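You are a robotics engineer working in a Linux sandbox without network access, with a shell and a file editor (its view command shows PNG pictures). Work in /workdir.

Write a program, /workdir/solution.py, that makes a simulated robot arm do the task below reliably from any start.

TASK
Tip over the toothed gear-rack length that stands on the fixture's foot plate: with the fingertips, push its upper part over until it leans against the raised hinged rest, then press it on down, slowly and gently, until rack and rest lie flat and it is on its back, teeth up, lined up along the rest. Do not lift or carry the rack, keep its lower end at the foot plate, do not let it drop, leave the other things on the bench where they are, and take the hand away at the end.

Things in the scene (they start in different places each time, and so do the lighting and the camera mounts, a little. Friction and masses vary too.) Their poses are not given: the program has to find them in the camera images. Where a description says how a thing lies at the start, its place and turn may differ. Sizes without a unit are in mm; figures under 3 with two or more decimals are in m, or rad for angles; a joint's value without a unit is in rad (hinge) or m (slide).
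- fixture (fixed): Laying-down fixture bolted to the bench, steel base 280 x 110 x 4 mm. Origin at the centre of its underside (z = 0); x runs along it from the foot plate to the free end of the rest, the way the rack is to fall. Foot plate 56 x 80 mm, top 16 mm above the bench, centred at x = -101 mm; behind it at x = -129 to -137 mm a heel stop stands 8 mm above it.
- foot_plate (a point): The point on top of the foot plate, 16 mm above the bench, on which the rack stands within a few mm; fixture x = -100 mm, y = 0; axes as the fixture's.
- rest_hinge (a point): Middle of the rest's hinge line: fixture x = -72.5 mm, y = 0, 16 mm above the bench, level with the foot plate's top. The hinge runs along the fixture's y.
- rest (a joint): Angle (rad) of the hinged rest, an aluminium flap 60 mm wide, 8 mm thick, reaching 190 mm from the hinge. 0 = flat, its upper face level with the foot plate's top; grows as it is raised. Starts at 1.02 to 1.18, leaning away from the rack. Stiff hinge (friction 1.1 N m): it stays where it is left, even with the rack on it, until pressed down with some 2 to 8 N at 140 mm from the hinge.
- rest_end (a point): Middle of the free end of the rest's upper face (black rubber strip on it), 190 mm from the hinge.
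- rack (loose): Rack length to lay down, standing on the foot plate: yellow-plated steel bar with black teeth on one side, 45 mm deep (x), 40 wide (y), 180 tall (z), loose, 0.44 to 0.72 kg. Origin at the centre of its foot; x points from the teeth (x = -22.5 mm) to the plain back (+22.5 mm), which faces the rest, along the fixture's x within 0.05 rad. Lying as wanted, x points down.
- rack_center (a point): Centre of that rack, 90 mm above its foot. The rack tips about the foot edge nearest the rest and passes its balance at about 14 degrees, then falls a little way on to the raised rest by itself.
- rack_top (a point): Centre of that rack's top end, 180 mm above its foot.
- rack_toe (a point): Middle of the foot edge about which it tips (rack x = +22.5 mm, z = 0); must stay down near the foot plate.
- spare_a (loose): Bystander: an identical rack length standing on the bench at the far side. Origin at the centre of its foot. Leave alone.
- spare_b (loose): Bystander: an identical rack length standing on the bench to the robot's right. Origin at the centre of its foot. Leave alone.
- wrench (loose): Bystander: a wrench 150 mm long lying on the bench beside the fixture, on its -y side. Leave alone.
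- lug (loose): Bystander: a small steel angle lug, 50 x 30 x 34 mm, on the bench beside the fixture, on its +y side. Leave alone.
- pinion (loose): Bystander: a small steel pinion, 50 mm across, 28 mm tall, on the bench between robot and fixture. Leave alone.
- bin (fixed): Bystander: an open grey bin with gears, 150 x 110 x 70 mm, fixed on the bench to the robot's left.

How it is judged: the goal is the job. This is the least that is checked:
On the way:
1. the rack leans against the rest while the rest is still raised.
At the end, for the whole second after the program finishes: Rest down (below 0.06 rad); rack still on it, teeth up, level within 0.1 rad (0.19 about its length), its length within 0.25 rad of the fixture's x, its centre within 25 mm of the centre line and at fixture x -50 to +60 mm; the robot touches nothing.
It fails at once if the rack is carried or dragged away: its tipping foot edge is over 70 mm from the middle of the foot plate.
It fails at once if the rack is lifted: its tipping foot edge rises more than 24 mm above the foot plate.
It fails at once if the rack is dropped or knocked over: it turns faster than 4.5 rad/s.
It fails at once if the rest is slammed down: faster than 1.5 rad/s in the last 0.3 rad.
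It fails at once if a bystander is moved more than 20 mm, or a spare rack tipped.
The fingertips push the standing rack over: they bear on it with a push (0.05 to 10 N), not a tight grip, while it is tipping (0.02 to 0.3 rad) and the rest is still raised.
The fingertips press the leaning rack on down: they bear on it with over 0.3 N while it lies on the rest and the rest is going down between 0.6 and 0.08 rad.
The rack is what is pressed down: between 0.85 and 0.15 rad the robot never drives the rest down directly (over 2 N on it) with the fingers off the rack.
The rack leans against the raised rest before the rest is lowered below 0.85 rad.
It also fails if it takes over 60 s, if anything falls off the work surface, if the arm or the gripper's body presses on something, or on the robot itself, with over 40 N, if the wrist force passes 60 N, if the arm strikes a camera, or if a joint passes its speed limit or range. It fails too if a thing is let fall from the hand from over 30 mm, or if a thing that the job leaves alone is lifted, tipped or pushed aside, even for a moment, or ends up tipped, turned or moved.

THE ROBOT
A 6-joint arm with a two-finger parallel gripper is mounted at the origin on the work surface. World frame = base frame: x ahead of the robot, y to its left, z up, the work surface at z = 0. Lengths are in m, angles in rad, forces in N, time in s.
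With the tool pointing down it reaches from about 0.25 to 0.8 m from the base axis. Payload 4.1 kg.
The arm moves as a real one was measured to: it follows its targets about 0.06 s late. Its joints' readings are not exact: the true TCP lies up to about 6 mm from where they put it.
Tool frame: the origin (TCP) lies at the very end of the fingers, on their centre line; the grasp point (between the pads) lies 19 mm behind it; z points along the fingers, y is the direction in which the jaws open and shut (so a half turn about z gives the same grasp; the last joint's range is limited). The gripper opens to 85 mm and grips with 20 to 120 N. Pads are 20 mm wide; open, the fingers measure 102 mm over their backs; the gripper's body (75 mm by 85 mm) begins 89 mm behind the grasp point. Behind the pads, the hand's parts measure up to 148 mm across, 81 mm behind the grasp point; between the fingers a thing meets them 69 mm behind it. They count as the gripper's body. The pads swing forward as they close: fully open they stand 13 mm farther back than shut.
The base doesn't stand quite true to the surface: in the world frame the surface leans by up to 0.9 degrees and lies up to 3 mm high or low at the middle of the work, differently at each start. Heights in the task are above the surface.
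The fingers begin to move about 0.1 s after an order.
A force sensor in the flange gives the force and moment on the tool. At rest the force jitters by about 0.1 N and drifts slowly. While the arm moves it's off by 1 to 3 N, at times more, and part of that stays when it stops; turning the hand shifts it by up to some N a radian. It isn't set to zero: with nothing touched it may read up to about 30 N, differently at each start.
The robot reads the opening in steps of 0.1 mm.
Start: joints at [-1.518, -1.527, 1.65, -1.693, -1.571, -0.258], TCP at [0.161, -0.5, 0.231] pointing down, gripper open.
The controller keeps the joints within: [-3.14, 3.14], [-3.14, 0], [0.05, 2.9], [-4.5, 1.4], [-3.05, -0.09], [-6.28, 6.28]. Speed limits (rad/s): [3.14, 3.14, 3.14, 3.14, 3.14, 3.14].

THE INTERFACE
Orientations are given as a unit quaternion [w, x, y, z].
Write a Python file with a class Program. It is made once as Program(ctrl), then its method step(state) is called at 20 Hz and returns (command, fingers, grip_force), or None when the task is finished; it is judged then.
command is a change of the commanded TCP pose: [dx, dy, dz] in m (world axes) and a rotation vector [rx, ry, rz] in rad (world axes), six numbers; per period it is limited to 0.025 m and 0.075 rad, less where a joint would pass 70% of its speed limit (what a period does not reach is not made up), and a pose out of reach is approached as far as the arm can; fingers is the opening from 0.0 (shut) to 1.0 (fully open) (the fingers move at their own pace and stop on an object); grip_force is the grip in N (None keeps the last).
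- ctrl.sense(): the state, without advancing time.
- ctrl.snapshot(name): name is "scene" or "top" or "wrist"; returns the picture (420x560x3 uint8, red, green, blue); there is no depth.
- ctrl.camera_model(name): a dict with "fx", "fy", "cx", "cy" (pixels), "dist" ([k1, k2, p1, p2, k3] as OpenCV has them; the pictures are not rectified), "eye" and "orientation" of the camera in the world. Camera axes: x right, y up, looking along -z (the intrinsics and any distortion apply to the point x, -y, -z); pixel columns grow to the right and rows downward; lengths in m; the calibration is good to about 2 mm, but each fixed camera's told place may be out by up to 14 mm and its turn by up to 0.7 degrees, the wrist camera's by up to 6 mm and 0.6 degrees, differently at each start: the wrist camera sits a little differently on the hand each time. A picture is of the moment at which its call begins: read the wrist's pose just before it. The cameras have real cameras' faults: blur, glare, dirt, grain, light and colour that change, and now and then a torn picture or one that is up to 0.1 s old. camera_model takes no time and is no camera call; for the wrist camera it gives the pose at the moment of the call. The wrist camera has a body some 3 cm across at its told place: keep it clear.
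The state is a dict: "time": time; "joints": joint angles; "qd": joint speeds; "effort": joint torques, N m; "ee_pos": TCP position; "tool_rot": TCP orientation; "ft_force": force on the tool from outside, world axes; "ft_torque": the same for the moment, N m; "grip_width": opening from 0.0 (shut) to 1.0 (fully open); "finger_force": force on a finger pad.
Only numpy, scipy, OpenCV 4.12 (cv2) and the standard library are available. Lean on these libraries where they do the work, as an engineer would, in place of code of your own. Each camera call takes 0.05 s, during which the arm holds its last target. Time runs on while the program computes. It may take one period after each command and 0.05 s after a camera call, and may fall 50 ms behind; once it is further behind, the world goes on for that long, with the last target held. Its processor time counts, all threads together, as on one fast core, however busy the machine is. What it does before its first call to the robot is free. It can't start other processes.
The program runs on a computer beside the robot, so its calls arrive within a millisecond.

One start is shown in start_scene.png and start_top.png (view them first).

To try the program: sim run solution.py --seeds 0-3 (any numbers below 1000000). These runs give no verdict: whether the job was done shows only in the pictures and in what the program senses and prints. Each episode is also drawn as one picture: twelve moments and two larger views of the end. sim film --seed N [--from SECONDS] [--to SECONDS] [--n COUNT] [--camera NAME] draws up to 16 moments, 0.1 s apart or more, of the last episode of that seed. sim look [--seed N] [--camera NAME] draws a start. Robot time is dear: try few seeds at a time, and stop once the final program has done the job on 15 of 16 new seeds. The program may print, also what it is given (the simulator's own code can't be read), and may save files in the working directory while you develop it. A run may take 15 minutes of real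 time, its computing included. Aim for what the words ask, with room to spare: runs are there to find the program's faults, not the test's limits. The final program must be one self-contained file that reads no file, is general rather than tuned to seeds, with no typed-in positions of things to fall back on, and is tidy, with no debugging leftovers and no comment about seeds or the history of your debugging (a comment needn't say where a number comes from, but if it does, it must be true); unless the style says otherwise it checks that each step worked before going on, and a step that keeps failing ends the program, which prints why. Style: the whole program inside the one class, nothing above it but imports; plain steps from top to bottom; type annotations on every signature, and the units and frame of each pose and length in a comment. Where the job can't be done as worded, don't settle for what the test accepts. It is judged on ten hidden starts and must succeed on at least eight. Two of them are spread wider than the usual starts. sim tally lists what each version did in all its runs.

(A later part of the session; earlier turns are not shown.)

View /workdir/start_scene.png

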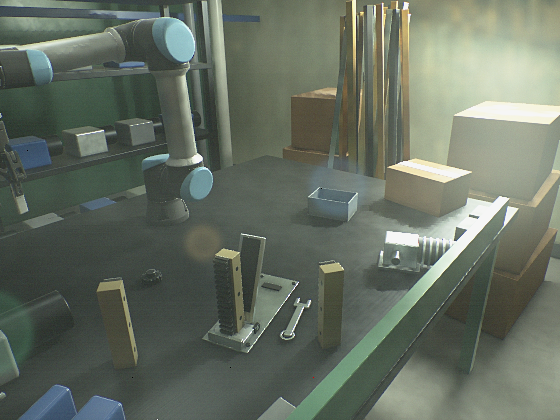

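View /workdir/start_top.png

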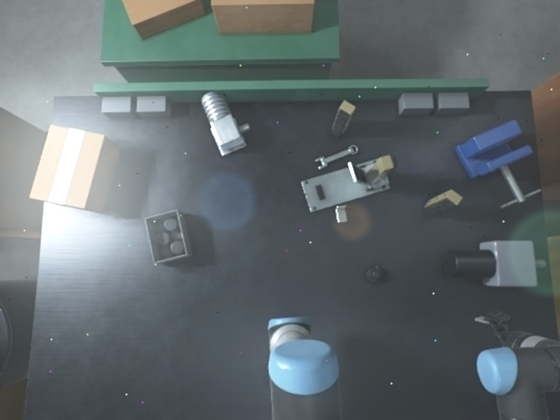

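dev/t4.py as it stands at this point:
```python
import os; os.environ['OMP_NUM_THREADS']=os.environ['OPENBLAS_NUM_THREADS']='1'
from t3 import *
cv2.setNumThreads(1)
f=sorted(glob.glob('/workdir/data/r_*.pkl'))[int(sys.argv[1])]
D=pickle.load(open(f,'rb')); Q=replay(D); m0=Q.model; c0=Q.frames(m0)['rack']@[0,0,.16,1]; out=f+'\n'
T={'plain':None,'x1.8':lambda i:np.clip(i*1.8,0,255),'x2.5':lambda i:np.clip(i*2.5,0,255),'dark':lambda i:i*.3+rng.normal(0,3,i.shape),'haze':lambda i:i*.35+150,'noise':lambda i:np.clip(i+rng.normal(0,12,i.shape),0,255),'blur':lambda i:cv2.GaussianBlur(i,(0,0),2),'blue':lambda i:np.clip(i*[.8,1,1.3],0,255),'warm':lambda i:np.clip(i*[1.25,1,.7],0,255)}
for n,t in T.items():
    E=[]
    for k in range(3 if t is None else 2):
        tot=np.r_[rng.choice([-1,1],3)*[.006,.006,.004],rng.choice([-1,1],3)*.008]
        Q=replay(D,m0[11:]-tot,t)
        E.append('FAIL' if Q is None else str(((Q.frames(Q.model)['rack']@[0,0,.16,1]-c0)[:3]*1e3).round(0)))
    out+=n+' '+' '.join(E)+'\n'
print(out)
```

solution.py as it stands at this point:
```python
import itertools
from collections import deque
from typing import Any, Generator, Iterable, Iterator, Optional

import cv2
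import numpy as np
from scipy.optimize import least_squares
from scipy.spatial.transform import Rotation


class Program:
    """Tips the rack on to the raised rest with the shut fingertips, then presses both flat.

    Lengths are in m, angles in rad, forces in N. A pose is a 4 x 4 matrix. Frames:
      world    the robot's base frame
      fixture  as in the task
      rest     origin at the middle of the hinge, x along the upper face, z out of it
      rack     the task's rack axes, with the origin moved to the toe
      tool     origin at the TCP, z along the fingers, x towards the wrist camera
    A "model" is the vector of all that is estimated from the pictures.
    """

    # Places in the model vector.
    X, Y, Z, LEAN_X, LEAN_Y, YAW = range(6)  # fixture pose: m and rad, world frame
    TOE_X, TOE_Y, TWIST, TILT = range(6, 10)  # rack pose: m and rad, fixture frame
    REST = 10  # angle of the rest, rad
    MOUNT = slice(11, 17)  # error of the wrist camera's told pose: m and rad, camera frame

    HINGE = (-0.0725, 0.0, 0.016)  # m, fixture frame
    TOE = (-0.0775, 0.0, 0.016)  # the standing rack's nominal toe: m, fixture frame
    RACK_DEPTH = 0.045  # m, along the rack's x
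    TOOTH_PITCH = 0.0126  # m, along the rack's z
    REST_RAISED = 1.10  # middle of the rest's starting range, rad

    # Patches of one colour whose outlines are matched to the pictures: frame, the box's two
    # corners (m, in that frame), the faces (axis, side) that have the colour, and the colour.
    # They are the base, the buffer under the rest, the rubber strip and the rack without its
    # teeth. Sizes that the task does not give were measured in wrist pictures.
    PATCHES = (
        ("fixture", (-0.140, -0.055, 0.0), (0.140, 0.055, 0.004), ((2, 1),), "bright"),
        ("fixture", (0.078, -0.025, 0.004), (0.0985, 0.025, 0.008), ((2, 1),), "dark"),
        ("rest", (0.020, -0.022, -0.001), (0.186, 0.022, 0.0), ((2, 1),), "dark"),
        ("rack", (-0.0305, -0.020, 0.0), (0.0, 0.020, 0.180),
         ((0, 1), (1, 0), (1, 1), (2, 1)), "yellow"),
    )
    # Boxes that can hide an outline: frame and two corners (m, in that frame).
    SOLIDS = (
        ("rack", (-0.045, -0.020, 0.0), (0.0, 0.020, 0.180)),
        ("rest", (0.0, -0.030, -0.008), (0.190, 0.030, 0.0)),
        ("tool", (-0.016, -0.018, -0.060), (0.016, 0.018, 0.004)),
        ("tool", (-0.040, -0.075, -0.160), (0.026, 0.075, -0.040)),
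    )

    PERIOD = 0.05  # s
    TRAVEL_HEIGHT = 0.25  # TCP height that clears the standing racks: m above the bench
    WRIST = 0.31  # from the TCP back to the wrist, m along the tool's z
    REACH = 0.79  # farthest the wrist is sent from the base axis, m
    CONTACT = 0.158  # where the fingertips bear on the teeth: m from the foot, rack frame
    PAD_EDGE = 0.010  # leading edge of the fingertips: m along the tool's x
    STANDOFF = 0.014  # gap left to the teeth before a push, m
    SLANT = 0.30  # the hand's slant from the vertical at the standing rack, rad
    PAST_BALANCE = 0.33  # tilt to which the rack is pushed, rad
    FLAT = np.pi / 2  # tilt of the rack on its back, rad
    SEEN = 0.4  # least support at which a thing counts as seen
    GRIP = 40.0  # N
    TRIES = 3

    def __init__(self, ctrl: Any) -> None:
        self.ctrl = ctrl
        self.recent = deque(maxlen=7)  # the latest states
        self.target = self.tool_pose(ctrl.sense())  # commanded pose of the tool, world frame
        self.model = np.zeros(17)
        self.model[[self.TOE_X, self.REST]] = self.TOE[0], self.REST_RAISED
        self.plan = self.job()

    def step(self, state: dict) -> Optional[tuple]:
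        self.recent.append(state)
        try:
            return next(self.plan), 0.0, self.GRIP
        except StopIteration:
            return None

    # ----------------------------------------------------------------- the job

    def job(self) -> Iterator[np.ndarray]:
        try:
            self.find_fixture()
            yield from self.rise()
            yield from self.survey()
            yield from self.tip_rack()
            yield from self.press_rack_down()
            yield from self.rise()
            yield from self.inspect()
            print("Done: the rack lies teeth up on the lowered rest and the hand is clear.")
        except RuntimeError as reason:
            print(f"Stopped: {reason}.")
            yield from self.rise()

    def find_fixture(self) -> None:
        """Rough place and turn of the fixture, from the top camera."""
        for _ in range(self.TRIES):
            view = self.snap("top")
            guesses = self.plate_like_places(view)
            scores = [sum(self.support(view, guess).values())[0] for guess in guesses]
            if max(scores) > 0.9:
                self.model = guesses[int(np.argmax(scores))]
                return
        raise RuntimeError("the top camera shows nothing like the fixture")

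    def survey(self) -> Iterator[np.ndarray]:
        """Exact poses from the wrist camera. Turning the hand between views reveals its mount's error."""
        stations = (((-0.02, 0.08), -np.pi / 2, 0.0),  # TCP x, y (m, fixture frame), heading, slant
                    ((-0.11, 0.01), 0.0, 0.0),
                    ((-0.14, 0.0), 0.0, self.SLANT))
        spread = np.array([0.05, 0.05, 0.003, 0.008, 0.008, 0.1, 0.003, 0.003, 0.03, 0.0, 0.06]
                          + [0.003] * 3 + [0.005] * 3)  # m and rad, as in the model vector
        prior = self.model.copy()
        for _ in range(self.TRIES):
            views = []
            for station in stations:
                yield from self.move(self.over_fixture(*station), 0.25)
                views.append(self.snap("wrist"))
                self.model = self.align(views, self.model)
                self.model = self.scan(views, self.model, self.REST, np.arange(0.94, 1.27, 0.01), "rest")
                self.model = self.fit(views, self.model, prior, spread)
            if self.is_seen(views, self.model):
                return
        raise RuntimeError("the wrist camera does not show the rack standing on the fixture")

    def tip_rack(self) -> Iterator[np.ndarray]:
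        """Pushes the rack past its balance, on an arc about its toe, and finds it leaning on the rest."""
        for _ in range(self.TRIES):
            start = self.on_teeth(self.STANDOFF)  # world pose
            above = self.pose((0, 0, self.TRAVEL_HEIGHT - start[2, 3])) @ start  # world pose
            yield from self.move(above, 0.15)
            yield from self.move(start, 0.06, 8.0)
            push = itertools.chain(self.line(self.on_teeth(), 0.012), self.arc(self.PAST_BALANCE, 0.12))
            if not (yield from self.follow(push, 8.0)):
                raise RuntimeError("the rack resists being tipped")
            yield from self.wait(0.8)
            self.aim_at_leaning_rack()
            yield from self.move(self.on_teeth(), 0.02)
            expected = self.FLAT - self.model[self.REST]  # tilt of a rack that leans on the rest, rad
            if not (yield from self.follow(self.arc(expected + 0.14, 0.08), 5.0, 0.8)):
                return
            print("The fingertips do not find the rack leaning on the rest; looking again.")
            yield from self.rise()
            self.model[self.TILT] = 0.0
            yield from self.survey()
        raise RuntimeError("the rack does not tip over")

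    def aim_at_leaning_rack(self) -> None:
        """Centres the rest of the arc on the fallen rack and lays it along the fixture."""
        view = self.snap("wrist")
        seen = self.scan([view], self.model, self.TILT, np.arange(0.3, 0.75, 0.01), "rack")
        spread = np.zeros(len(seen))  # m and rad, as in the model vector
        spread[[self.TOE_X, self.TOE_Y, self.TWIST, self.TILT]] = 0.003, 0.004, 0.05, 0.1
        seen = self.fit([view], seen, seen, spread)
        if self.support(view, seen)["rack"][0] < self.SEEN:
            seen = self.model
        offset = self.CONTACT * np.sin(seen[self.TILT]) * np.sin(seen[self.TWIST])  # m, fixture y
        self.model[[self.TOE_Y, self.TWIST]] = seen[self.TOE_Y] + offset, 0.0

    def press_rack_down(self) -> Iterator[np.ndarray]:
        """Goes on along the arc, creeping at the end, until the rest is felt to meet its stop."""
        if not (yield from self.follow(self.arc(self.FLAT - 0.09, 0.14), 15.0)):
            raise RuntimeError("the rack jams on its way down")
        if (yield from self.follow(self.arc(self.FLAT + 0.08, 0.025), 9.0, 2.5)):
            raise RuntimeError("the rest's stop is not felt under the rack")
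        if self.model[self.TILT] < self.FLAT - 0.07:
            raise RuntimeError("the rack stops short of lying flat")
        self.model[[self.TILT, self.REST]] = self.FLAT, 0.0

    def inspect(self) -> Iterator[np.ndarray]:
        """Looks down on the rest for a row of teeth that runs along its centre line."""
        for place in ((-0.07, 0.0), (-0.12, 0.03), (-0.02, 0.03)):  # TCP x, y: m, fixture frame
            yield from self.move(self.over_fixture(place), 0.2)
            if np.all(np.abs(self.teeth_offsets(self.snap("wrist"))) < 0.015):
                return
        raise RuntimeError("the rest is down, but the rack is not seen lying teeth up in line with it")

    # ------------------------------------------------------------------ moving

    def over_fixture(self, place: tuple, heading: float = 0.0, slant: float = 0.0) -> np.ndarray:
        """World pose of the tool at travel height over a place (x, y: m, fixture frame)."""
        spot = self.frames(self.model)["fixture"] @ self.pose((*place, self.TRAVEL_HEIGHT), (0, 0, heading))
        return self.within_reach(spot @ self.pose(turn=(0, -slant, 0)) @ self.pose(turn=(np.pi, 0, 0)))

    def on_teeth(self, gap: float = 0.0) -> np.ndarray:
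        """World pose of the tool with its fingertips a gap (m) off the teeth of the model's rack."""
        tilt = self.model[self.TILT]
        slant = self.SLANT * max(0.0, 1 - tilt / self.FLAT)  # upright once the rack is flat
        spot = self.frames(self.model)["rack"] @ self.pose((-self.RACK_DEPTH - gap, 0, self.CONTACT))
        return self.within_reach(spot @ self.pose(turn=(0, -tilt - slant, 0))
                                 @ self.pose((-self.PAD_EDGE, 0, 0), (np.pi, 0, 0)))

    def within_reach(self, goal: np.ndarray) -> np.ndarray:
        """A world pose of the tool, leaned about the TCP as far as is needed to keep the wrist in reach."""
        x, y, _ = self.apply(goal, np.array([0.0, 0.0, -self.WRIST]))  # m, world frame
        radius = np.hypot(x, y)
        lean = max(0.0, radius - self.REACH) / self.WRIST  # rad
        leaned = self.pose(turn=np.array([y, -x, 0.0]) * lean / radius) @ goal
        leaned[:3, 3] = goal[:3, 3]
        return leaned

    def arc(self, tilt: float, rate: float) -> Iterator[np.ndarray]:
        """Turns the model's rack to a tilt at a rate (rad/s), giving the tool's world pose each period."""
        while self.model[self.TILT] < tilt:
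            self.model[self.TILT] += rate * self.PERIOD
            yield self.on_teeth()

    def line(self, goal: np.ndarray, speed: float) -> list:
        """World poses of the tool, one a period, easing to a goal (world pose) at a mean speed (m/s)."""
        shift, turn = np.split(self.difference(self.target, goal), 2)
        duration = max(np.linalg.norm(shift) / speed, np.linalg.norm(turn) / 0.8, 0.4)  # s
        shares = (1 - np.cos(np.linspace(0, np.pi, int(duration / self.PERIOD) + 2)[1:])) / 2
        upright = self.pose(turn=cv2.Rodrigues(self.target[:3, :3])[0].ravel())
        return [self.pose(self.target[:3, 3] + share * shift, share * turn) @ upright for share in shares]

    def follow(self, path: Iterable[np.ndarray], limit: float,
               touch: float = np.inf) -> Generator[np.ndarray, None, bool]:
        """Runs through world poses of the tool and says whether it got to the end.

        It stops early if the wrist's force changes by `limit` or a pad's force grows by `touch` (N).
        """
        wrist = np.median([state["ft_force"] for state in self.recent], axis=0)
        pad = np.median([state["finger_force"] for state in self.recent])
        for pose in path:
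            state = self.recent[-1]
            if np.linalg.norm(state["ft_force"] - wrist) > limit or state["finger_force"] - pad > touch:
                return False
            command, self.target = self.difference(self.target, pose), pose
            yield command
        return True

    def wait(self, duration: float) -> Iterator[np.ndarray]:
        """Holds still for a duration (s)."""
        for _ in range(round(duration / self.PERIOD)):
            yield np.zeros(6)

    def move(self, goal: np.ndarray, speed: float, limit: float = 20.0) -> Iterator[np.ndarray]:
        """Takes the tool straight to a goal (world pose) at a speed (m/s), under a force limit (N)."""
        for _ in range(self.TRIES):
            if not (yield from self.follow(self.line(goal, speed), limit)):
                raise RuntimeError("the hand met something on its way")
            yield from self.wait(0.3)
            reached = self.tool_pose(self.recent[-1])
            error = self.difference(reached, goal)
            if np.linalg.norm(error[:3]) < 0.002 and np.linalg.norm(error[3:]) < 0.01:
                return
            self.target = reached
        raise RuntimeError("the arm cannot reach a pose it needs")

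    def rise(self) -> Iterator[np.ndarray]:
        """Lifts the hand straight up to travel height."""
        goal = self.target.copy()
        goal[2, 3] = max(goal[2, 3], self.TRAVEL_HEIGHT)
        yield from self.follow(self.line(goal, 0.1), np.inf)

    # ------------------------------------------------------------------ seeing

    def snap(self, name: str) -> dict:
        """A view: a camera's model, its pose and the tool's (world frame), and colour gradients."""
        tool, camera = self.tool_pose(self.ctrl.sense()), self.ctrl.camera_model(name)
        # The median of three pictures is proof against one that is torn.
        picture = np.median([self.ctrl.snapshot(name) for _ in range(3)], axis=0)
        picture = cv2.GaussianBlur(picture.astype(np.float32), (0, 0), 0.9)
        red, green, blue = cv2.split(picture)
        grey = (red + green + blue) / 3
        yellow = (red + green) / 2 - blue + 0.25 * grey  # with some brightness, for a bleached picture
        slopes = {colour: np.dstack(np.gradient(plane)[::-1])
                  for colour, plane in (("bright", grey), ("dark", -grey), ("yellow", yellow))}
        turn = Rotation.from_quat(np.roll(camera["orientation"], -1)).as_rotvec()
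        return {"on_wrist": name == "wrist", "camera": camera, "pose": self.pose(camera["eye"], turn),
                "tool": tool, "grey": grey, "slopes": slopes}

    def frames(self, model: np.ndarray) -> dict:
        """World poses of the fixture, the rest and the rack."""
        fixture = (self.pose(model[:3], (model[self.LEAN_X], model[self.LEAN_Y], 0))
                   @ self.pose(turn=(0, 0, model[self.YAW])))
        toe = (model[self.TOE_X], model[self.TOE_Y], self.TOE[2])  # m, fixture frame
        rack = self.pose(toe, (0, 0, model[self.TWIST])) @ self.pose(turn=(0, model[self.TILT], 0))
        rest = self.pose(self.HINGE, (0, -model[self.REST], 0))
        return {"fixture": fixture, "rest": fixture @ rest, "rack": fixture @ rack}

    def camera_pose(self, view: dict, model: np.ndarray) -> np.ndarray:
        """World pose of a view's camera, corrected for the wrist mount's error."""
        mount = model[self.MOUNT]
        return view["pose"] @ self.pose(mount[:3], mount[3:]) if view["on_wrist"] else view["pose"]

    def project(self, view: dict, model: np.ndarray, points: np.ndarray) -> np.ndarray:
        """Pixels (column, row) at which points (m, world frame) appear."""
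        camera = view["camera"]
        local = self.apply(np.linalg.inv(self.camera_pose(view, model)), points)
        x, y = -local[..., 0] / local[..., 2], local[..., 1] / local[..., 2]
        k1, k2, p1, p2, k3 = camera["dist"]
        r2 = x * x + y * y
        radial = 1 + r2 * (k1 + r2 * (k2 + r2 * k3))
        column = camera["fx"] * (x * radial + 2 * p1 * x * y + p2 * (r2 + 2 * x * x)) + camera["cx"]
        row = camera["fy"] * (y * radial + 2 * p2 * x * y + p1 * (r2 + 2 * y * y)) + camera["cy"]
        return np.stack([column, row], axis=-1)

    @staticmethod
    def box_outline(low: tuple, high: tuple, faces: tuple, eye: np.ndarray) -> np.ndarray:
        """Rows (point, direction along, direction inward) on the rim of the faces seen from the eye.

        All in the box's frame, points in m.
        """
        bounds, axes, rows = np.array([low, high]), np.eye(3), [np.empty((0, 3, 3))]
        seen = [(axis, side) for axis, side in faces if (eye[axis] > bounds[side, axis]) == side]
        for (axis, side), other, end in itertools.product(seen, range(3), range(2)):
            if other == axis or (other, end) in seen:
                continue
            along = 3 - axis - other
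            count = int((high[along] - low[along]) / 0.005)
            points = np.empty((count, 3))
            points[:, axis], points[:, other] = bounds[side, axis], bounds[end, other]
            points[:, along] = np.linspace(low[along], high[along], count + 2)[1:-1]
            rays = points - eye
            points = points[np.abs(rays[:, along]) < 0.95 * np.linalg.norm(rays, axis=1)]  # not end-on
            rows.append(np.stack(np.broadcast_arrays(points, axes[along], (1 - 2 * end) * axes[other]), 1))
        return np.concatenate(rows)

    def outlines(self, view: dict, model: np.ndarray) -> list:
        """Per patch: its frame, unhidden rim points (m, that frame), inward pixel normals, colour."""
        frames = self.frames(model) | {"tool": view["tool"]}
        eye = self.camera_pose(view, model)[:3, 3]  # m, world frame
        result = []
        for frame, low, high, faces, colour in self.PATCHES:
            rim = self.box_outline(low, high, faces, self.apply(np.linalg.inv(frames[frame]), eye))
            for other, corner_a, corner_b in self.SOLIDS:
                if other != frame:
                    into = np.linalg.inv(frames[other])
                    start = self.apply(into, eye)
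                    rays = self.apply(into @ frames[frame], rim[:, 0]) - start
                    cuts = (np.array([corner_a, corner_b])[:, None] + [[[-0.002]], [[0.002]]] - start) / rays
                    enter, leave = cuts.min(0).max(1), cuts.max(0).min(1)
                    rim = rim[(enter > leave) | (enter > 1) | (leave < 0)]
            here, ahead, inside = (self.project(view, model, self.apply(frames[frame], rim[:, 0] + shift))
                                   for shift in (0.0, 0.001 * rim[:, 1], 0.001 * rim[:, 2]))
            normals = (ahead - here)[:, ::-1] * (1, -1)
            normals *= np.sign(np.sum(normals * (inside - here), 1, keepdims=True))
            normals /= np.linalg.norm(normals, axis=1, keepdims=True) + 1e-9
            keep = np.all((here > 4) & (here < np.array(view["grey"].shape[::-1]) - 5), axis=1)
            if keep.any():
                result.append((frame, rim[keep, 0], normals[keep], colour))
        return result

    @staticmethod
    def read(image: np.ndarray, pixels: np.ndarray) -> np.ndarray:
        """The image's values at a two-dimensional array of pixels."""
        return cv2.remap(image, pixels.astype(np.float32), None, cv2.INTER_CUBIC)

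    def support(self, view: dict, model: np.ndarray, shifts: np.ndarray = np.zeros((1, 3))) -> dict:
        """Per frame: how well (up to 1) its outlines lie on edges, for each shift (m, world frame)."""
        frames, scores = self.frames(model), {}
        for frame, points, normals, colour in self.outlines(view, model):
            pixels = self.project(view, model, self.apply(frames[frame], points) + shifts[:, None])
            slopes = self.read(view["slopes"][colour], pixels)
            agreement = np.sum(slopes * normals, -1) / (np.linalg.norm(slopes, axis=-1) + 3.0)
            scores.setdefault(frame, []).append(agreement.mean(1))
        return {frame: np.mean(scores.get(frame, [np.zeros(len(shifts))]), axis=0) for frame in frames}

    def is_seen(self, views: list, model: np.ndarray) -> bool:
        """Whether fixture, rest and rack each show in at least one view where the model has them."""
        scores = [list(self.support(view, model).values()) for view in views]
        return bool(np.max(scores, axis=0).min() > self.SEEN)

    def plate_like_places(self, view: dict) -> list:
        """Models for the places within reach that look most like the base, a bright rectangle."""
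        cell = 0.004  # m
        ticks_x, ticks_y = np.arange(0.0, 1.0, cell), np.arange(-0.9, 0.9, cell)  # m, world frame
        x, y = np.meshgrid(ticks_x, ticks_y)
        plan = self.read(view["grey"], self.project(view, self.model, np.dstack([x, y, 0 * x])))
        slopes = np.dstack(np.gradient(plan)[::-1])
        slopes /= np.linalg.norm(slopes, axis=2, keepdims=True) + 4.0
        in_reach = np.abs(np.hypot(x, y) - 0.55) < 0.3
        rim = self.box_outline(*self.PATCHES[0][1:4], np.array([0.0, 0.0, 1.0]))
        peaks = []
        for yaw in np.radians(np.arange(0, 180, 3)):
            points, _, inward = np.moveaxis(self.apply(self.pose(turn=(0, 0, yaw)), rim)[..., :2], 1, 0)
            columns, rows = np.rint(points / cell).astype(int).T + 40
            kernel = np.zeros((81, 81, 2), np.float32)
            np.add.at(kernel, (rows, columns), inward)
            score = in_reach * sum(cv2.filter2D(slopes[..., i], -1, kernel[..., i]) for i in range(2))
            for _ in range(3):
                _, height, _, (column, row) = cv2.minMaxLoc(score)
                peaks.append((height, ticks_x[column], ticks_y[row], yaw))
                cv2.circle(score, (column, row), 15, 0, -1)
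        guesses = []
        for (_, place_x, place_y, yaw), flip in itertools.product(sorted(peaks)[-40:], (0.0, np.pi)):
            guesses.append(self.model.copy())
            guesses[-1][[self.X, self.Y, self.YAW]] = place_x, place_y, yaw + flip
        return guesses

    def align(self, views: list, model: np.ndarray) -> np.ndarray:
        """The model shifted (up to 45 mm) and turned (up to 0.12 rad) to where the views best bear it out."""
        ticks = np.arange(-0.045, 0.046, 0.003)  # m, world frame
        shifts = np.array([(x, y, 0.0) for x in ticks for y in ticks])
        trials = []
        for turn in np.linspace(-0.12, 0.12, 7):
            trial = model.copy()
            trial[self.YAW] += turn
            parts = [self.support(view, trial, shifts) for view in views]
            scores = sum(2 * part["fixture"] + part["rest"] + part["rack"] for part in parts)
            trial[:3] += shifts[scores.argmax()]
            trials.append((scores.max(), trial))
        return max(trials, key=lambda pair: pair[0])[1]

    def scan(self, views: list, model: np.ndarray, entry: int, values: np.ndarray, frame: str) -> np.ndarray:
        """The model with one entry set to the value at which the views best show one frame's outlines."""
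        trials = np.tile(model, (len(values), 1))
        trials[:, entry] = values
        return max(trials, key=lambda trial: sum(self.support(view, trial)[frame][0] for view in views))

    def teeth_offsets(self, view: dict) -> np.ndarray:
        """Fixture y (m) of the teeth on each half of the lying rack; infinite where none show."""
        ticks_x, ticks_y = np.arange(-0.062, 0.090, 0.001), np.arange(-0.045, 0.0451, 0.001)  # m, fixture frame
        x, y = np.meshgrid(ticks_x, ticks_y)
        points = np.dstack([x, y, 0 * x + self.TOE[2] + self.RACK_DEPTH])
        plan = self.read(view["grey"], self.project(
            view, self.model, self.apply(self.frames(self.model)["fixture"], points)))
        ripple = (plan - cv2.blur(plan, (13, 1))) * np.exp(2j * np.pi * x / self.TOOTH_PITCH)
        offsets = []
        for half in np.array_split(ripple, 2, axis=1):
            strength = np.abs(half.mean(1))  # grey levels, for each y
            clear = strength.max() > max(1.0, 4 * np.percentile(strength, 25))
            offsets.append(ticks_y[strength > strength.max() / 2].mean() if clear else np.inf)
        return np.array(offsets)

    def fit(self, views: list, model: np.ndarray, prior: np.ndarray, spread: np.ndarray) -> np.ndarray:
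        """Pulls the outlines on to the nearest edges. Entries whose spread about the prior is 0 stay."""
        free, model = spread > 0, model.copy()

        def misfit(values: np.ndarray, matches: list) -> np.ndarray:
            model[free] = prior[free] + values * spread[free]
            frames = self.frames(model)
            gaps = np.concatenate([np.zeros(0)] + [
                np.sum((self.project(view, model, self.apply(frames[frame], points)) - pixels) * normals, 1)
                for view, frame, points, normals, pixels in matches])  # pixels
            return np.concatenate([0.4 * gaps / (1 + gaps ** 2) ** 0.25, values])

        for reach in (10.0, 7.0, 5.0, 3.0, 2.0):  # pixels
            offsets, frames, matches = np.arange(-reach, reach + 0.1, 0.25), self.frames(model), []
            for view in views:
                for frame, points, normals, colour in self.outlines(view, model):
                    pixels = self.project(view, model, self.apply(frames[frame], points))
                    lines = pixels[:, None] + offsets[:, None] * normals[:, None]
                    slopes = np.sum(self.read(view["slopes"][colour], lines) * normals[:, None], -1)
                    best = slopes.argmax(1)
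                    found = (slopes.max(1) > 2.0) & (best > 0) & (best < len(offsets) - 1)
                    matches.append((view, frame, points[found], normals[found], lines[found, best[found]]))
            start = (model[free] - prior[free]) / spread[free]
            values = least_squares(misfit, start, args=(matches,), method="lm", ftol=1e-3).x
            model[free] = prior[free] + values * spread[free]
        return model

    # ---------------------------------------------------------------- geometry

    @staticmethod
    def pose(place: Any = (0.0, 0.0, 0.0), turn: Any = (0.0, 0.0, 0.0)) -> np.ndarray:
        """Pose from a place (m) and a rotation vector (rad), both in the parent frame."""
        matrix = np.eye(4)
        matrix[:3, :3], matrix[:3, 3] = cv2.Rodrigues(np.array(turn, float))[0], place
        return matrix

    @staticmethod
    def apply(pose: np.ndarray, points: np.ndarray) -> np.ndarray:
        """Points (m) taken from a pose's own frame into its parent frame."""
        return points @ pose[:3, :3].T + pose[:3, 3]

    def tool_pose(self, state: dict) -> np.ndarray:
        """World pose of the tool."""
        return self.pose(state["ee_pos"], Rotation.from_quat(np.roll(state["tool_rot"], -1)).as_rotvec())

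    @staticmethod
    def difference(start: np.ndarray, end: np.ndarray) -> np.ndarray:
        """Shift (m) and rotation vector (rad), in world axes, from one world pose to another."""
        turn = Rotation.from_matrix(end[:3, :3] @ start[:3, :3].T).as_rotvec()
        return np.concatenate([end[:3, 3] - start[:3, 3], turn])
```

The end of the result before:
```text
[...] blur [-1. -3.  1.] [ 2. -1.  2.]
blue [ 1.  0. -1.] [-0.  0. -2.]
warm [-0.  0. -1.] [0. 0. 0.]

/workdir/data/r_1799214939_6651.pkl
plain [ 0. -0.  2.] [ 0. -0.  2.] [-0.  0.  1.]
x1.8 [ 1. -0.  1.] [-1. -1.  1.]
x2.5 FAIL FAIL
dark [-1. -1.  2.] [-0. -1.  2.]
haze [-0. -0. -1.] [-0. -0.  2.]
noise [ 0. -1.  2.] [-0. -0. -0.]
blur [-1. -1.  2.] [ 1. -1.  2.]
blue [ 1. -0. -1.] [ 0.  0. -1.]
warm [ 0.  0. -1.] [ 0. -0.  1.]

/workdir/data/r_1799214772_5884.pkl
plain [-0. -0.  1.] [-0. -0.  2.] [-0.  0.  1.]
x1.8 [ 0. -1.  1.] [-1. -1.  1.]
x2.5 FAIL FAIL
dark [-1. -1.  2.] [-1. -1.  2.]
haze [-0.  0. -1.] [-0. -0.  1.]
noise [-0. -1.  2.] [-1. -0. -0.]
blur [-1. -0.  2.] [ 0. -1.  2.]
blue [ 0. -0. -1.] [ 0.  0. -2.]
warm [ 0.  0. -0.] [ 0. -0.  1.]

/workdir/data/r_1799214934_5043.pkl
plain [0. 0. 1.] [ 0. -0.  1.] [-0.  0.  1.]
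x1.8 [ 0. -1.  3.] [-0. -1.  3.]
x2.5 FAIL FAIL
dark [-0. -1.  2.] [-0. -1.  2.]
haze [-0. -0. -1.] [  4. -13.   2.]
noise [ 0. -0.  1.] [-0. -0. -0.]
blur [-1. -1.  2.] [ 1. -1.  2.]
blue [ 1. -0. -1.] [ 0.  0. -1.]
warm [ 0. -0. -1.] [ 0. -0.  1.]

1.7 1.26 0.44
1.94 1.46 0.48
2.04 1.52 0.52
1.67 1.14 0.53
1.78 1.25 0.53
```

```bash
cd /workdir; python3 - <<'E'
s=open('solution.py').read()
s=s.replace("(red + green) / 2 - blue + 0.25 * grey  # with some brightness, for a bleached picture","(red + green) / 2 - blue")
a=s.index("    def is_seen"); b=s.index("    def plate_like_places")
s=s[:a]+s[b:]
s=s.replace('''            if self.is_seen(views, self.model):
                return
        raise RuntimeError("the wrist camera does not show the rack standing on the fixture")
''','''            # Glare can bleach the rack; it then keeps its place on the foot plate and is confirmed by touch.
            scores = [self.support(view, self.model) for view in views]
            if all(max(score[frame][0] for score in scores) > self.SEEN for frame in ("fixture", "rest")):
                return
        raise RuntimeError("the wrist camera does not show the fixture with its rest raised")
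''')
open('solution.py','w').write(s)
E
cd dev; sed -i "s/'x2.5':/'x2.2':lambda i:np.clip(i*2.2,0,255),'x2.5':/" t4.py; for i in 0 1 2 3; do python3 t4.py $i & done; wait; cat ../solution.py
```

```text
/workdir/data/r_1799214934_5043.pkl
plain [0. 0. 1.] [ 0. -0.  1.] [-0.  0.  1.]
x1.8 [ 0. -2.  2.] [-0. -1.  3.]
x2.2 [-1. -6. -2.] [-0. -6. -2.]
x2.5 [ 2. -1.  2.] [ 3. -3. -2.]
dark [-0.  0. -1.] [-0. -0.  2.]
haze [ 0. -0.  1.] [  5. -13.   2.]
noise [ 0. -1.  2.] [0. 0. 1.]
blur [0. 0. 1.] [ 1.  0. -1.]
blue [ 0.  1. -1.] [ 1.  0. -1.]
warm [ 1. -0. -0.] [-0.  1. -1.]

/workdir/data/r_1799214772_5884.pkl
plain [-0. -0.  1.] [-0. -0.  2.] [-0.  0.  1.]
x1.8 [ 0. -1.  1.] [-1. -1.  1.]
x2.2 [ 0. -2. -1.] [ 1. -2. -2.]
x2.5 [1. 2. 0.] [ 1. -6. -3.]
dark [-0.  0. -1.] [-0. -1.  2.]
haze [ 0. -1.  2.] [ 0. -0.  1.]
noise [ 0. -1.  2.] [-0. -0.  2.]
blur [ 0. -0.  2.] [ 1.  0. -0.]
blue [-0.  0. -2.] [ 0. -0. -2.]
warm [ 0. -0.  0.] [-0.  1. -1.]

/workdir/data/r_1799214942_6555.pkl
plain [-0.  0.  1.] [ 0. -0.  1.] [-0.  0.  1.]
x1.8 [0. 0. 2.] [-1. -1.  1.]
x2.2 [ 1. -1. -2.] [ 2.  1. -2.]
x2.5 [ 2. -1.  1.] [ 3.  0. -2.]
dark [-0. -1. -2.] [ 0. -1.  1.]
haze [ -5. -11.  -0.] [ 0. -0.  0.]
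noise [ 2. -1.  1.] [-0.  0.  1.]
blur [ 0. -0. -0.] [ 0.  0. -2.]
blue [-0.  1. -1.] [ 1.  0. -1.]
warm [ 0.  0. -1.] [-1.  1. -2.]

/workdir/data/r_1799214939_6651.pkl
plain [ 0. -0.  2.] [ 0. -1.  2.] [-0.  0.  2.]
x1.8 [ 1. -0.  1.] [-1. -1.  1.]
x2.2 [ 1. -1. -1.] [ 2. -1. -2.]
x2.5 [-0. -2.  1.] [ 2. -0. -2.]
dark [-0. -0. -1.] [-0. -1.  2.]
haze [ 0. -1.  2.] [ 1. -0.  1.]
noise [ 0. -1.  2.] [0. 0. 1.]
blur [ 0. -0.  1.] [ 1.  0. -1.]
blue [ 0.  0. -1.] [ 1. -0. -1.]
warm [ 0.  0. -0.] [-0.  1. -1.]

import itertools
from collections import deque
from typing import Any, Generator, Iterable, Iterator, Optional

import cv2
import numpy as np
from scipy.optimize import least_squares
from scipy.spatial.transform import Rotation


class Program:
    """Tips the rack on to the raised rest with the shut fingertips, then presses both flat.

    Lengths are in m, angles in rad, forces in N. A pose is a 4 x 4 matrix. Frames:
      world    the robot's base frame
      fixture  as in the task
      rest     origin at the middle of the hinge, x along the upper face, z out of it
      rack     the task's rack axes, with the origin moved to the toe
      tool     origin at the TCP, z along the fingers, x towards the wrist camera
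    A "model" is the vector of all that is estimated from the pictures.
    """

    # Places in the model vector.
    X, Y, Z, LEAN_X, LEAN_Y, YAW = range(6)  # fixture pose: m and rad, world frame
    TOE_X, TOE_Y, TWIST, TILT = range(6, 10)  # rack pose: m and rad, fixture frame
    REST = 10  # angle of the rest, rad
    MOUNT = slice(11, 17)  # error of the wrist camera's told pose: m and rad, camera frame

    HINGE = (-0.0725, 0.0, 0.016)  # m, fixture frame
    TOE = (-0.0775, 0.0, 0.016)  # the standing rack's nominal toe: m, fixture frame
    RACK_DEPTH = 0.045  # m, along the rack's x
    TOOTH_PITCH = 0.0126  # m, along the rack's z
    REST_RAISED = 1.10  # middle of the rest's starting range, rad

    # Patches of one colour whose outlines are matched to the pictures: frame, the box's two
    # corners (m, in that frame), the faces (axis, side) that have the colour, and the colour.
    # They are the base, the buffer under the rest, the rubber strip and the rack without its
    # teeth. Sizes that the task does not give were measured in wrist pictures.
    PATCHES = (
        ("fixture", (-0.140, -0.055, 0.0), (0.140, 0.055, 0.004), ((2, 1),), "bright"),
        ("fixture", (0.078, -0.025, 0.004), (0.0985, 0.025, 0.008), ((2, 1),), "dark"),
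        ("rest", (0.020, -0.022, -0.001), (0.186, 0.022, 0.0), ((2, 1),), "dark"),
        ("rack", (-0.0305, -0.020, 0.0), (0.0, 0.020, 0.180),
         ((0, 1), (1, 0), (1, 1), (2, 1)), "yellow"),
    )
    # Boxes that can hide an outline: frame and two corners (m, in that frame).
    SOLIDS = (
        ("rack", (-0.045, -0.020, 0.0), (0.0, 0.020, 0.180)),
        ("rest", (0.0, -0.030, -0.008), (0.190, 0.030, 0.0)),
        ("tool", (-0.016, -0.018, -0.060), (0.016, 0.018, 0.004)),
        ("tool", (-0.040, -0.075, -0.160), (0.026, 0.075, -0.040)),
    )

    PERIOD = 0.05  # s
    TRAVEL_HEIGHT = 0.25  # TCP height that clears the standing racks: m above the bench
    WRIST = 0.31  # from the TCP back to the wrist, m along the tool's z
    REACH = 0.79  # farthest the wrist is sent from the base axis, m
    CONTACT = 0.158  # where the fingertips bear on the teeth: m from the foot, rack frame
    PAD_EDGE = 0.010  # leading edge of the fingertips: m along the tool's x
    STANDOFF = 0.014  # gap left to the teeth before a push, m
    SLANT = 0.30  # the hand's slant from the vertical at the standing rack, rad
    PAST_BALANCE = 0.33  # tilt to which the rack is pushed, rad
    FLAT = np.pi / 2  # tilt of the rack on its back, rad
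    SEEN = 0.4  # least support at which a thing counts as seen
    GRIP = 40.0  # N
    TRIES = 3

    def __init__(self, ctrl: Any) -> None:
        self.ctrl = ctrl
        self.recent = deque(maxlen=7)  # the latest states
        self.target = self.tool_pose(ctrl.sense())  # commanded pose of the tool, world frame
        self.model = np.zeros(17)
        self.model[[self.TOE_X, self.REST]] = self.TOE[0], self.REST_RAISED
        self.plan = self.job()

    def step(self, state: dict) -> Optional[tuple]:
        self.recent.append(state)
        try:
            return next(self.plan), 0.0, self.GRIP
        except StopIteration:
            return None

    # ----------------------------------------------------------------- the job

    def job(self) -> Iterator[np.ndarray]:
        try:
            self.find_fixture()
            yield from self.rise()
            yield from self.survey()
            yield from self.tip_rack()
            yield from self.press_rack_down()
            yield from self.rise()
            yield from self.inspect()
            print("Done: the rack lies teeth up on the lowered rest and the hand is clear.")
        except RuntimeError as reason:
            print(f"Stopped: {reason}.")
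            yield from self.rise()

    def find_fixture(self) -> None:
        """Rough place and turn of the fixture, from the top camera."""
        for _ in range(self.TRIES):
            view = self.snap("top")
            guesses = self.plate_like_places(view)
            scores = [sum(self.support(view, guess).values())[0] for guess in guesses]
            if max(scores) > 0.9:
                self.model = guesses[int(np.argmax(scores))]
                return
        raise RuntimeError("the top camera shows nothing like the fixture")

    def survey(self) -> Iterator[np.ndarray]:
        """Exact poses from the wrist camera. Turning the hand between views reveals its mount's error."""
        stations = (((-0.02, 0.08), -np.pi / 2, 0.0),  # TCP x, y (m, fixture frame), heading, slant
                    ((-0.11, 0.01), 0.0, 0.0),
                    ((-0.14, 0.0), 0.0, self.SLANT))
        spread = np.array([0.05, 0.05, 0.003, 0.008, 0.008, 0.1, 0.003, 0.003, 0.03, 0.0, 0.06]
                          + [0.003] * 3 + [0.005] * 3)  # m and rad, as in the model vector
        prior = self.model.copy()
        for _ in range(self.TRIES):
            views = []
            for station in stations:
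                yield from self.move(self.over_fixture(*station), 0.25)
                views.append(self.snap("wrist"))
                self.model = self.align(views, self.model)
                self.model = self.scan(views, self.model, self.REST, np.arange(0.94, 1.27, 0.01), "rest")
                self.model = self.fit(views, self.model, prior, spread)
            # Glare can bleach the rack; it then keeps its place on the foot plate and is confirmed by touch.
            scores = [self.support(view, self.model) for view in views]
            if all(max(score[frame][0] for score in scores) > self.SEEN for frame in ("fixture", "rest")):
                return
        raise RuntimeError("the wrist camera does not show the fixture with its rest raised")

    def tip_rack(self) -> Iterator[np.ndarray]:
        """Pushes the rack past its balance, on an arc about its toe, and finds it leaning on the rest."""
        for _ in range(self.TRIES):
            start = self.on_teeth(self.STANDOFF)  # world pose
            above = self.pose((0, 0, self.TRAVEL_HEIGHT - start[2, 3])) @ start  # world pose
            yield from self.move(above, 0.15)
            yield from self.move(start, 0.06, 8.0)
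            push = itertools.chain(self.line(self.on_teeth(), 0.012), self.arc(self.PAST_BALANCE, 0.12))
            if not (yield from self.follow(push, 8.0)):
                raise RuntimeError("the rack resists being tipped")
            yield from self.wait(0.8)
            self.aim_at_leaning_rack()
            yield from self.move(self.on_teeth(), 0.02)
            expected = self.FLAT - self.model[self.REST]  # tilt of a rack that leans on the rest, rad
            if not (yield from self.follow(self.arc(expected + 0.14, 0.08), 5.0, 0.8)):
                return
            print("The fingertips do not find the rack leaning on the rest; looking again.")
            yield from self.rise()
            self.model[self.TILT] = 0.0
            yield from self.survey()
        raise RuntimeError("the rack does not tip over")

    def aim_at_leaning_rack(self) -> None:
        """Centres the rest of the arc on the fallen rack and lays it along the fixture."""
        view = self.snap("wrist")
        seen = self.scan([view], self.model, self.TILT, np.arange(0.3, 0.75, 0.01), "rack")
        spread = np.zeros(len(seen))  # m and rad, as in the model vector
        spread[[self.TOE_X, self.TOE_Y, self.TWIST, self.TILT]] = 0.003, 0.004, 0.05, 0.1
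        seen = self.fit([view], seen, seen, spread)
        if self.support(view, seen)["rack"][0] < self.SEEN:
            seen = self.model
        offset = self.CONTACT * np.sin(seen[self.TILT]) * np.sin(seen[self.TWIST])  # m, fixture y
        self.model[[self.TOE_Y, self.TWIST]] = seen[self.TOE_Y] + offset, 0.0

    def press_rack_down(self) -> Iterator[np.ndarray]:
        """Goes on along the arc, creeping at the end, until the rest is felt to meet its stop."""
        if not (yield from self.follow(self.arc(self.FLAT - 0.09, 0.14), 15.0)):
            raise RuntimeError("the rack jams on its way down")
        if (yield from self.follow(self.arc(self.FLAT + 0.08, 0.025), 9.0, 2.5)):
            raise RuntimeError("the rest's stop is not felt under the rack")
        if self.model[self.TILT] < self.FLAT - 0.07:
            raise RuntimeError("the rack stops short of lying flat")
        self.model[[self.TILT, self.REST]] = self.FLAT, 0.0

    def inspect(self) -> Iterator[np.ndarray]:
        """Looks down on the rest for a row of teeth that runs along its centre line."""
        for place in ((-0.07, 0.0), (-0.12, 0.03), (-0.02, 0.03)):  # TCP x, y: m, fixture frame
            yield from self.move(self.over_fixture(place), 0.2)
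            if np.all(np.abs(self.teeth_offsets(self.snap("wrist"))) < 0.015):
                return
        raise RuntimeError("the rest is down, but the rack is not seen lying teeth up in line with it")

    # ------------------------------------------------------------------ moving

    def over_fixture(self, place: tuple, heading: float = 0.0, slant: float = 0.0) -> np.ndarray:
        """World pose of the tool at travel height over a place (x, y: m, fixture frame)."""
        spot = self.frames(self.model)["fixture"] @ self.pose((*place, self.TRAVEL_HEIGHT), (0, 0, heading))
        return self.within_reach(spot @ self.pose(turn=(0, -slant, 0)) @ self.pose(turn=(np.pi, 0, 0)))

    def on_teeth(self, gap: float = 0.0) -> np.ndarray:
        """World pose of the tool with its fingertips a gap (m) off the teeth of the model's rack."""
        tilt = self.model[self.TILT]
        slant = self.SLANT * max(0.0, 1 - tilt / self.FLAT)  # upright once the rack is flat
        spot = self.frames(self.model)["rack"] @ self.pose((-self.RACK_DEPTH - gap, 0, self.CONTACT))
        return self.within_reach(spot @ self.pose(turn=(0, -tilt - slant, 0))
                                 @ self.pose((-self.PAD_EDGE, 0, 0), (np.pi, 0, 0)))

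    def within_reach(self, goal: np.ndarray) -> np.ndarray:
        """A world pose of the tool, leaned about the TCP as far as is needed to keep the wrist in reach."""
        x, y, _ = self.apply(goal, np.array([0.0, 0.0, -self.WRIST]))  # m, world frame
        radius = np.hypot(x, y)
        lean = max(0.0, radius - self.REACH) / self.WRIST  # rad
        leaned = self.pose(turn=np.array([y, -x, 0.0]) * lean / radius) @ goal
        leaned[:3, 3] = goal[:3, 3]
        return leaned

    def arc(self, tilt: float, rate: float) -> Iterator[np.ndarray]:
        """Turns the model's rack to a tilt at a rate (rad/s), giving the tool's world pose each period."""
        while self.model[self.TILT] < tilt:
            self.model[self.TILT] += rate * self.PERIOD
            yield self.on_teeth()

    def line(self, goal: np.ndarray, speed: float) -> list:
        """World poses of the tool, one a period, easing to a goal (world pose) at a mean speed (m/s)."""
        shift, turn = np.split(self.difference(self.target, goal), 2)
        duration = max(np.linalg.norm(shift) / speed, np.linalg.norm(turn) / 0.8, 0.4)  # s
        shares = (1 - np.cos(np.linspace(0, np.pi, int(duration / self.PERIOD) + 2)[1:])) / 2
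        upright = self.pose(turn=cv2.Rodrigues(self.target[:3, :3])[0].ravel())
        return [self.pose(self.target[:3, 3] + share * shift, share * turn) @ upright for share in shares]

    def follow(self, path: Iterable[np.ndarray], limit: float,
               touch: float = np.inf) -> Generator[np.ndarray, None, bool]:
        """Runs through world poses of the tool and says whether it got to the end.

        It stops early if the wrist's force changes by `limit` or a pad's force grows by `touch` (N).
        """
        wrist = np.median([state["ft_force"] for state in self.recent], axis=0)
        pad = np.median([state["finger_force"] for state in self.recent])
        for pose in path:
            state = self.recent[-1]
            if np.linalg.norm(state["ft_force"] - wrist) > limit or state["finger_force"] - pad > touch:
                return False
            command, self.target = self.difference(self.target, pose), pose
            yield command
        return True

    def wait(self, duration: float) -> Iterator[np.ndarray]:
        """Holds still for a duration (s)."""
        for _ in range(round(duration / self.PERIOD)):
            yield np.zeros(6)

    def move(self, goal: np.ndarray, speed: float, limit: float = 20.0) -> Iterator[np.ndarray]:
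        """Takes the tool straight to a goal (world pose) at a speed (m/s), under a force limit (N)."""
        for _ in range(self.TRIES):
            if not (yield from self.follow(self.line(goal, speed), limit)):
                raise RuntimeError("the hand met something on its way")
            yield from self.wait(0.3)
            reached = self.tool_pose(self.recent[-1])
            error = self.difference(reached, goal)
            if np.linalg.norm(error[:3]) < 0.002 and np.linalg.norm(error[3:]) < 0.01:
                return
            self.target = reached
        raise RuntimeError("the arm cannot reach a pose it needs")

    def rise(self) -> Iterator[np.ndarray]:
        """Lifts the hand straight up to travel height."""
        goal = self.target.copy()
        goal[2, 3] = max(goal[2, 3], self.TRAVEL_HEIGHT)
        yield from self.follow(self.line(goal, 0.1), np.inf)

    # ------------------------------------------------------------------ seeing

    def snap(self, name: str) -> dict:
        """A view: a camera's model, its pose and the tool's (world frame), and colour gradients."""
        tool, camera = self.tool_pose(self.ctrl.sense()), self.ctrl.camera_model(name)
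        # The median of three pictures is proof against one that is torn.
        picture = np.median([self.ctrl.snapshot(name) for _ in range(3)], axis=0)
        picture = cv2.GaussianBlur(picture.astype(np.float32), (0, 0), 0.9)
        red, green, blue = cv2.split(picture)
        grey = (red + green + blue) / 3
        yellow = (red + green) / 2 - blue
        slopes = {colour: np.dstack(np.gradient(plane)[::-1])
                  for colour, plane in (("bright", grey), ("dark", -grey), ("yellow", yellow))}
        turn = Rotation.from_quat(np.roll(camera["orientation"], -1)).as_rotvec()
        return {"on_wrist": name == "wrist", "camera": camera, "pose": self.pose(camera["eye"], turn),
                "tool": tool, "grey": grey, "slopes": slopes}

    def frames(self, model: np.ndarray) -> dict:
        """World poses of the fixture, the rest and the rack."""
        fixture = (self.pose(model[:3], (model[self.LEAN_X], model[self.LEAN_Y], 0))
                   @ self.pose(turn=(0, 0, model[self.YAW])))
        toe = (model[self.TOE_X], model[self.TOE_Y], self.TOE[2])  # m, fixture frame
        rack = self.pose(toe, (0, 0, model[self.TWIST])) @ self.pose(turn=(0, model[self.TILT], 0))
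        rest = self.pose(self.HINGE, (0, -model[self.REST], 0))
        return {"fixture": fixture, "rest": fixture @ rest, "rack": fixture @ rack}

    def camera_pose(self, view: dict, model: np.ndarray) -> np.ndarray:
        """World pose of a view's camera, corrected for the wrist mount's error."""
        mount = model[self.MOUNT]
        return view["pose"] @ self.pose(mount[:3], mount[3:]) if view["on_wrist"] else view["pose"]

    def project(self, view: dict, model: np.ndarray, points: np.ndarray) -> np.ndarray:
        """Pixels (column, row) at which points (m, world frame) appear."""
        camera = view["camera"]
        local = self.apply(np.linalg.inv(self.camera_pose(view, model)), points)
        x, y = -local[..., 0] / local[..., 2], local[..., 1] / local[..., 2]
        k1, k2, p1, p2, k3 = camera["dist"]
        r2 = x * x + y * y
        radial = 1 + r2 * (k1 + r2 * (k2 + r2 * k3))
        column = camera["fx"] * (x * radial + 2 * p1 * x * y + p2 * (r2 + 2 * x * x)) + camera["cx"]
        row = camera["fy"] * (y * radial + 2 * p2 * x * y + p1 * (r2 + 2 * y * y)) + camera["cy"]
        return np.stack([column, row], axis=-1)

    @staticmethod
    def box_outline(low: tuple, high: tuple, faces: tuple, eye: np.ndarray) -> np.ndarray:
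        """Rows (point, direction along, direction inward) on the rim of the faces seen from the eye.

        All in the box's frame, points in m.
        """
        bounds, axes, rows = np.array([low, high]), np.eye(3), [np.empty((0, 3, 3))]
        seen = [(axis, side) for axis, side in faces if (eye[axis] > bounds[side, axis]) == side]
        for (axis, side), other, end in itertools.product(seen, range(3), range(2)):
            if other == axis or (other, end) in seen:
                continue
            along = 3 - axis - other
            count = int((high[along] - low[along]) / 0.005)
            points = np.empty((count, 3))
            points[:, axis], points[:, other] = bounds[side, axis], bounds[end, other]
            points[:, along] = np.linspace(low[along], high[along], count + 2)[1:-1]
            rays = points - eye
            points = points[np.abs(rays[:, along]) < 0.95 * np.linalg.norm(rays, axis=1)]  # not end-on
            rows.append(np.stack(np.broadcast_arrays(points, axes[along], (1 - 2 * end) * axes[other]), 1))
        return np.concatenate(rows)

    def outlines(self, view: dict, model: np.ndarray) -> list:
        """Per patch: its frame, unhidden rim points (m, that frame), inward pixel normals, colour."""
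        frames = self.frames(model) | {"tool": view["tool"]}
        eye = self.camera_pose(view, model)[:3, 3]  # m, world frame
        result = []
        for frame, low, high, faces, colour in self.PATCHES:
            rim = self.box_outline(low, high, faces, self.apply(np.linalg.inv(frames[frame]), eye))
            for other, corner_a, corner_b in self.SOLIDS:
                if other != frame:
                    into = np.linalg.inv(frames[other])
                    start = self.apply(into, eye)
                    rays = self.apply(into @ frames[frame], rim[:, 0]) - start
                    cuts = (np.array([corner_a, corner_b])[:, None] + [[[-0.002]], [[0.002]]] - start) / rays
                    enter, leave = cuts.min(0).max(1), cuts.max(0).min(1)
                    rim = rim[(enter > leave) | (enter > 1) | (leave < 0)]
            here, ahead, inside = (self.project(view, model, self.apply(frames[frame], rim[:, 0] + shift))
                                   for shift in (0.0, 0.001 * rim[:, 1], 0.001 * rim[:, 2]))
            normals = (ahead - here)[:, ::-1] * (1, -1)
            normals *= np.sign(np.sum(normals * (inside - here), 1, keepdims=True))
            normals /= np.linalg.norm(normals, axis=1, keepdims=True) + 1e-9
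            keep = np.all((here > 4) & (here < np.array(view["grey"].shape[::-1]) - 5), axis=1)
            if keep.any():
                result.append((frame, rim[keep, 0], normals[keep], colour))
        return result

    @staticmethod
    def read(image: np.ndarray, pixels: np.ndarray) -> np.ndarray:
        """The image's values at a two-dimensional array of pixels."""
        return cv2.remap(image, pixels.astype(np.float32), None, cv2.INTER_CUBIC)

    def support(self, view: dict, model: np.ndarray, shifts: np.ndarray = np.zeros((1, 3))) -> dict:
        """Per frame: how well (up to 1) its outlines lie on edges, for each shift (m, world frame)."""
        frames, scores = self.frames(model), {}
        for frame, points, normals, colour in self.outlines(view, model):
            pixels = self.project(view, model, self.apply(frames[frame], points) + shifts[:, None])
            slopes = self.read(view["slopes"][colour], pixels)
            agreement = np.sum(slopes * normals, -1) / (np.linalg.norm(slopes, axis=-1) + 3.0)
            scores.setdefault(frame, []).append(agreement.mean(1))
        return {frame: np.mean(scores.get(frame, [np.zeros(len(shifts))]), axis=0) for frame in frames}

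    def plate_like_places(self, view: dict) -> list:
        """Models for the places within reach that look most like the base, a bright rectangle."""
        cell = 0.004  # m
        ticks_x, ticks_y = np.arange(0.0, 1.0, cell), np.arange(-0.9, 0.9, cell)  # m, world frame
        x, y = np.meshgrid(ticks_x, ticks_y)
        plan = self.read(view["grey"], self.project(view, self.model, np.dstack([x, y, 0 * x])))
        slopes = np.dstack(np.gradient(plan)[::-1])
        slopes /= np.linalg.norm(slopes, axis=2, keepdims=True) + 4.0
        in_reach = np.abs(np.hypot(x, y) - 0.55) < 0.3
        rim = self.box_outline(*self.PATCHES[0][1:4], np.array([0.0, 0.0, 1.0]))
        peaks = []
        for yaw in np.radians(np.arange(0, 180, 3)):
            points, _, inward = np.moveaxis(self.apply(self.pose(turn=(0, 0, yaw)), rim)[..., :2], 1, 0)
            columns, rows = np.rint(points / cell).astype(int).T + 40
            kernel = np.zeros((81, 81, 2), np.float32)
            np.add.at(kernel, (rows, columns), inward)
            score = in_reach * sum(cv2.filter2D(slopes[..., i], -1, kernel[..., i]) for i in range(2))
            for _ in range(3):
                _, height, _, (column, row) = cv2.minMaxLoc(score)
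                peaks.append((height, ticks_x[column], ticks_y[row], yaw))
                cv2.circle(score, (column, row), 15, 0, -1)
        guesses = []
        for (_, place_x, place_y, yaw), flip in itertools.product(sorted(peaks)[-40:], (0.0, np.pi)):
            guesses.append(self.model.copy())
            guesses[-1][[self.X, self.Y, self.YAW]] = place_x, place_y, yaw + flip
        return guesses

    def align(self, views: list, model: np.ndarray) -> np.ndarray:
        """The model shifted (up to 45 mm) and turned (up to 0.12 rad) to where the views best bear it out."""
        ticks = np.arange(-0.045, 0.046, 0.003)  # m, world frame
        shifts = np.array([(x, y, 0.0) for x in ticks for y in ticks])
        trials = []
        for turn in np.linspace(-0.12, 0.12, 7):
            trial = model.copy()
            trial[self.YAW] += turn
            parts = [self.support(view, trial, shifts) for view in views]
            scores = sum(2 * part["fixture"] + part["rest"] + part["rack"] for part in parts)
            trial[:3] += shifts[scores.argmax()]
            trials.append((scores.max(), trial))
        return max(trials, key=lambda pair: pair[0])[1]

    def scan(self, views: list, model: np.ndarray, entry: int, values: np.ndarray, frame: str) -> np.ndarray:
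        """The model with one entry set to the value at which the views best show one frame's outlines."""
        trials = np.tile(model, (len(values), 1))
        trials[:, entry] = values
        return max(trials, key=lambda trial: sum(self.support(view, trial)[frame][0] for view in views))

    def teeth_offsets(self, view: dict) -> np.ndarray:
        """Fixture y (m) of the teeth on each half of the lying rack; infinite where none show."""
        ticks_x, ticks_y = np.arange(-0.062, 0.090, 0.001), np.arange(-0.045, 0.0451, 0.001)  # m, fixture frame
        x, y = np.meshgrid(ticks_x, ticks_y)
        points = np.dstack([x, y, 0 * x + self.TOE[2] + self.RACK_DEPTH])
        plan = self.read(view["grey"], self.project(
            view, self.model, self.apply(self.frames(self.model)["fixture"], points)))
        ripple = (plan - cv2.blur(plan, (13, 1))) * np.exp(2j * np.pi * x / self.TOOTH_PITCH)
        offsets = []
        for half in np.array_split(ripple, 2, axis=1):
            strength = np.abs(half.mean(1))  # grey levels, for each y
            clear = strength.max() > max(1.0, 4 * np.percentile(strength, 25))
            offsets.append(ticks_y[strength > strength.max() / 2].mean() if clear else np.inf)
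        return np.array(offsets)

    def fit(self, views: list, model: np.ndarray, prior: np.ndarray, spread: np.ndarray) -> np.ndarray:
        """Pulls the outlines on to the nearest edges. Entries whose spread about the prior is 0 stay."""
        free, model = spread > 0, model.copy()

        def misfit(values: np.ndarray, matches: list) -> np.ndarray:
            model[free] = prior[free] + values * spread[free]
            frames = self.frames(model)
            gaps = np.concatenate([np.zeros(0)] + [
                np.sum((self.project(view, model, self.apply(frames[frame], points)) - pixels) * normals, 1)
                for view, frame, points, normals, pixels in matches])  # pixels
            return np.concatenate([0.4 * gaps / (1 + gaps ** 2) ** 0.25, values])

        for reach in (10.0, 7.0, 5.0, 3.0, 2.0):  # pixels
            offsets, frames, matches = np.arange(-reach, reach + 0.1, 0.25), self.frames(model), []
            for view in views:
                for frame, points, normals, colour in self.outlines(view, model):
                    pixels = self.project(view, model, self.apply(frames[frame], points))
                    lines = pixels[:, None] + offsets[:, None] * normals[:, None]
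                    slopes = np.sum(self.read(view["slopes"][colour], lines) * normals[:, None], -1)
                    best = slopes.argmax(1)
                    found = (slopes.max(1) > 2.0) & (best > 0) & (best < len(offsets) - 1)
                    matches.append((view, frame, points[found], normals[found], lines[found, best[found]]))
            start = (model[free] - prior[free]) / spread[free]
            values = least_squares(misfit, start, args=(matches,), method="lm", ftol=1e-3).x
            model[free] = prior[free] + values * spread[free]
        return model

    # ---------------------------------------------------------------- geometry

    @staticmethod
    def pose(place: Any = (0.0, 0.0, 0.0), turn: Any = (0.0, 0.0, 0.0)) -> np.ndarray:
        """Pose from a place (m) and a rotation vector (rad), both in the parent frame."""
        matrix = np.eye(4)
        matrix[:3, :3], matrix[:3, 3] = cv2.Rodrigues(np.array(turn, float))[0], place
        return matrix

    @staticmethod
    def apply(pose: np.ndarray, points: np.ndarray) -> np.ndarray:
        """Points (m) taken from a pose's own frame into its parent frame."""
        return points @ pose[:3, :3].T + pose[:3, 3]

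    def tool_pose(self, state: dict) -> np.ndarray:
        """World pose of the tool."""
        return self.pose(state["ee_pos"], Rotation.from_quat(np.roll(state["tool_rot"], -1)).as_rotvec())

    @staticmethod
    def difference(start: np.ndarray, end: np.ndarray) -> np.ndarray:
        """Shift (m) and rotation vector (rad), in world axes, from one world pose to another."""
        turn = Rotation.from_matrix(end[:3, :3] @ start[:3, :3].T).as_rotvec()
        return np.concatenate([end[:3, 3] - start[:3, 3], turn])
```

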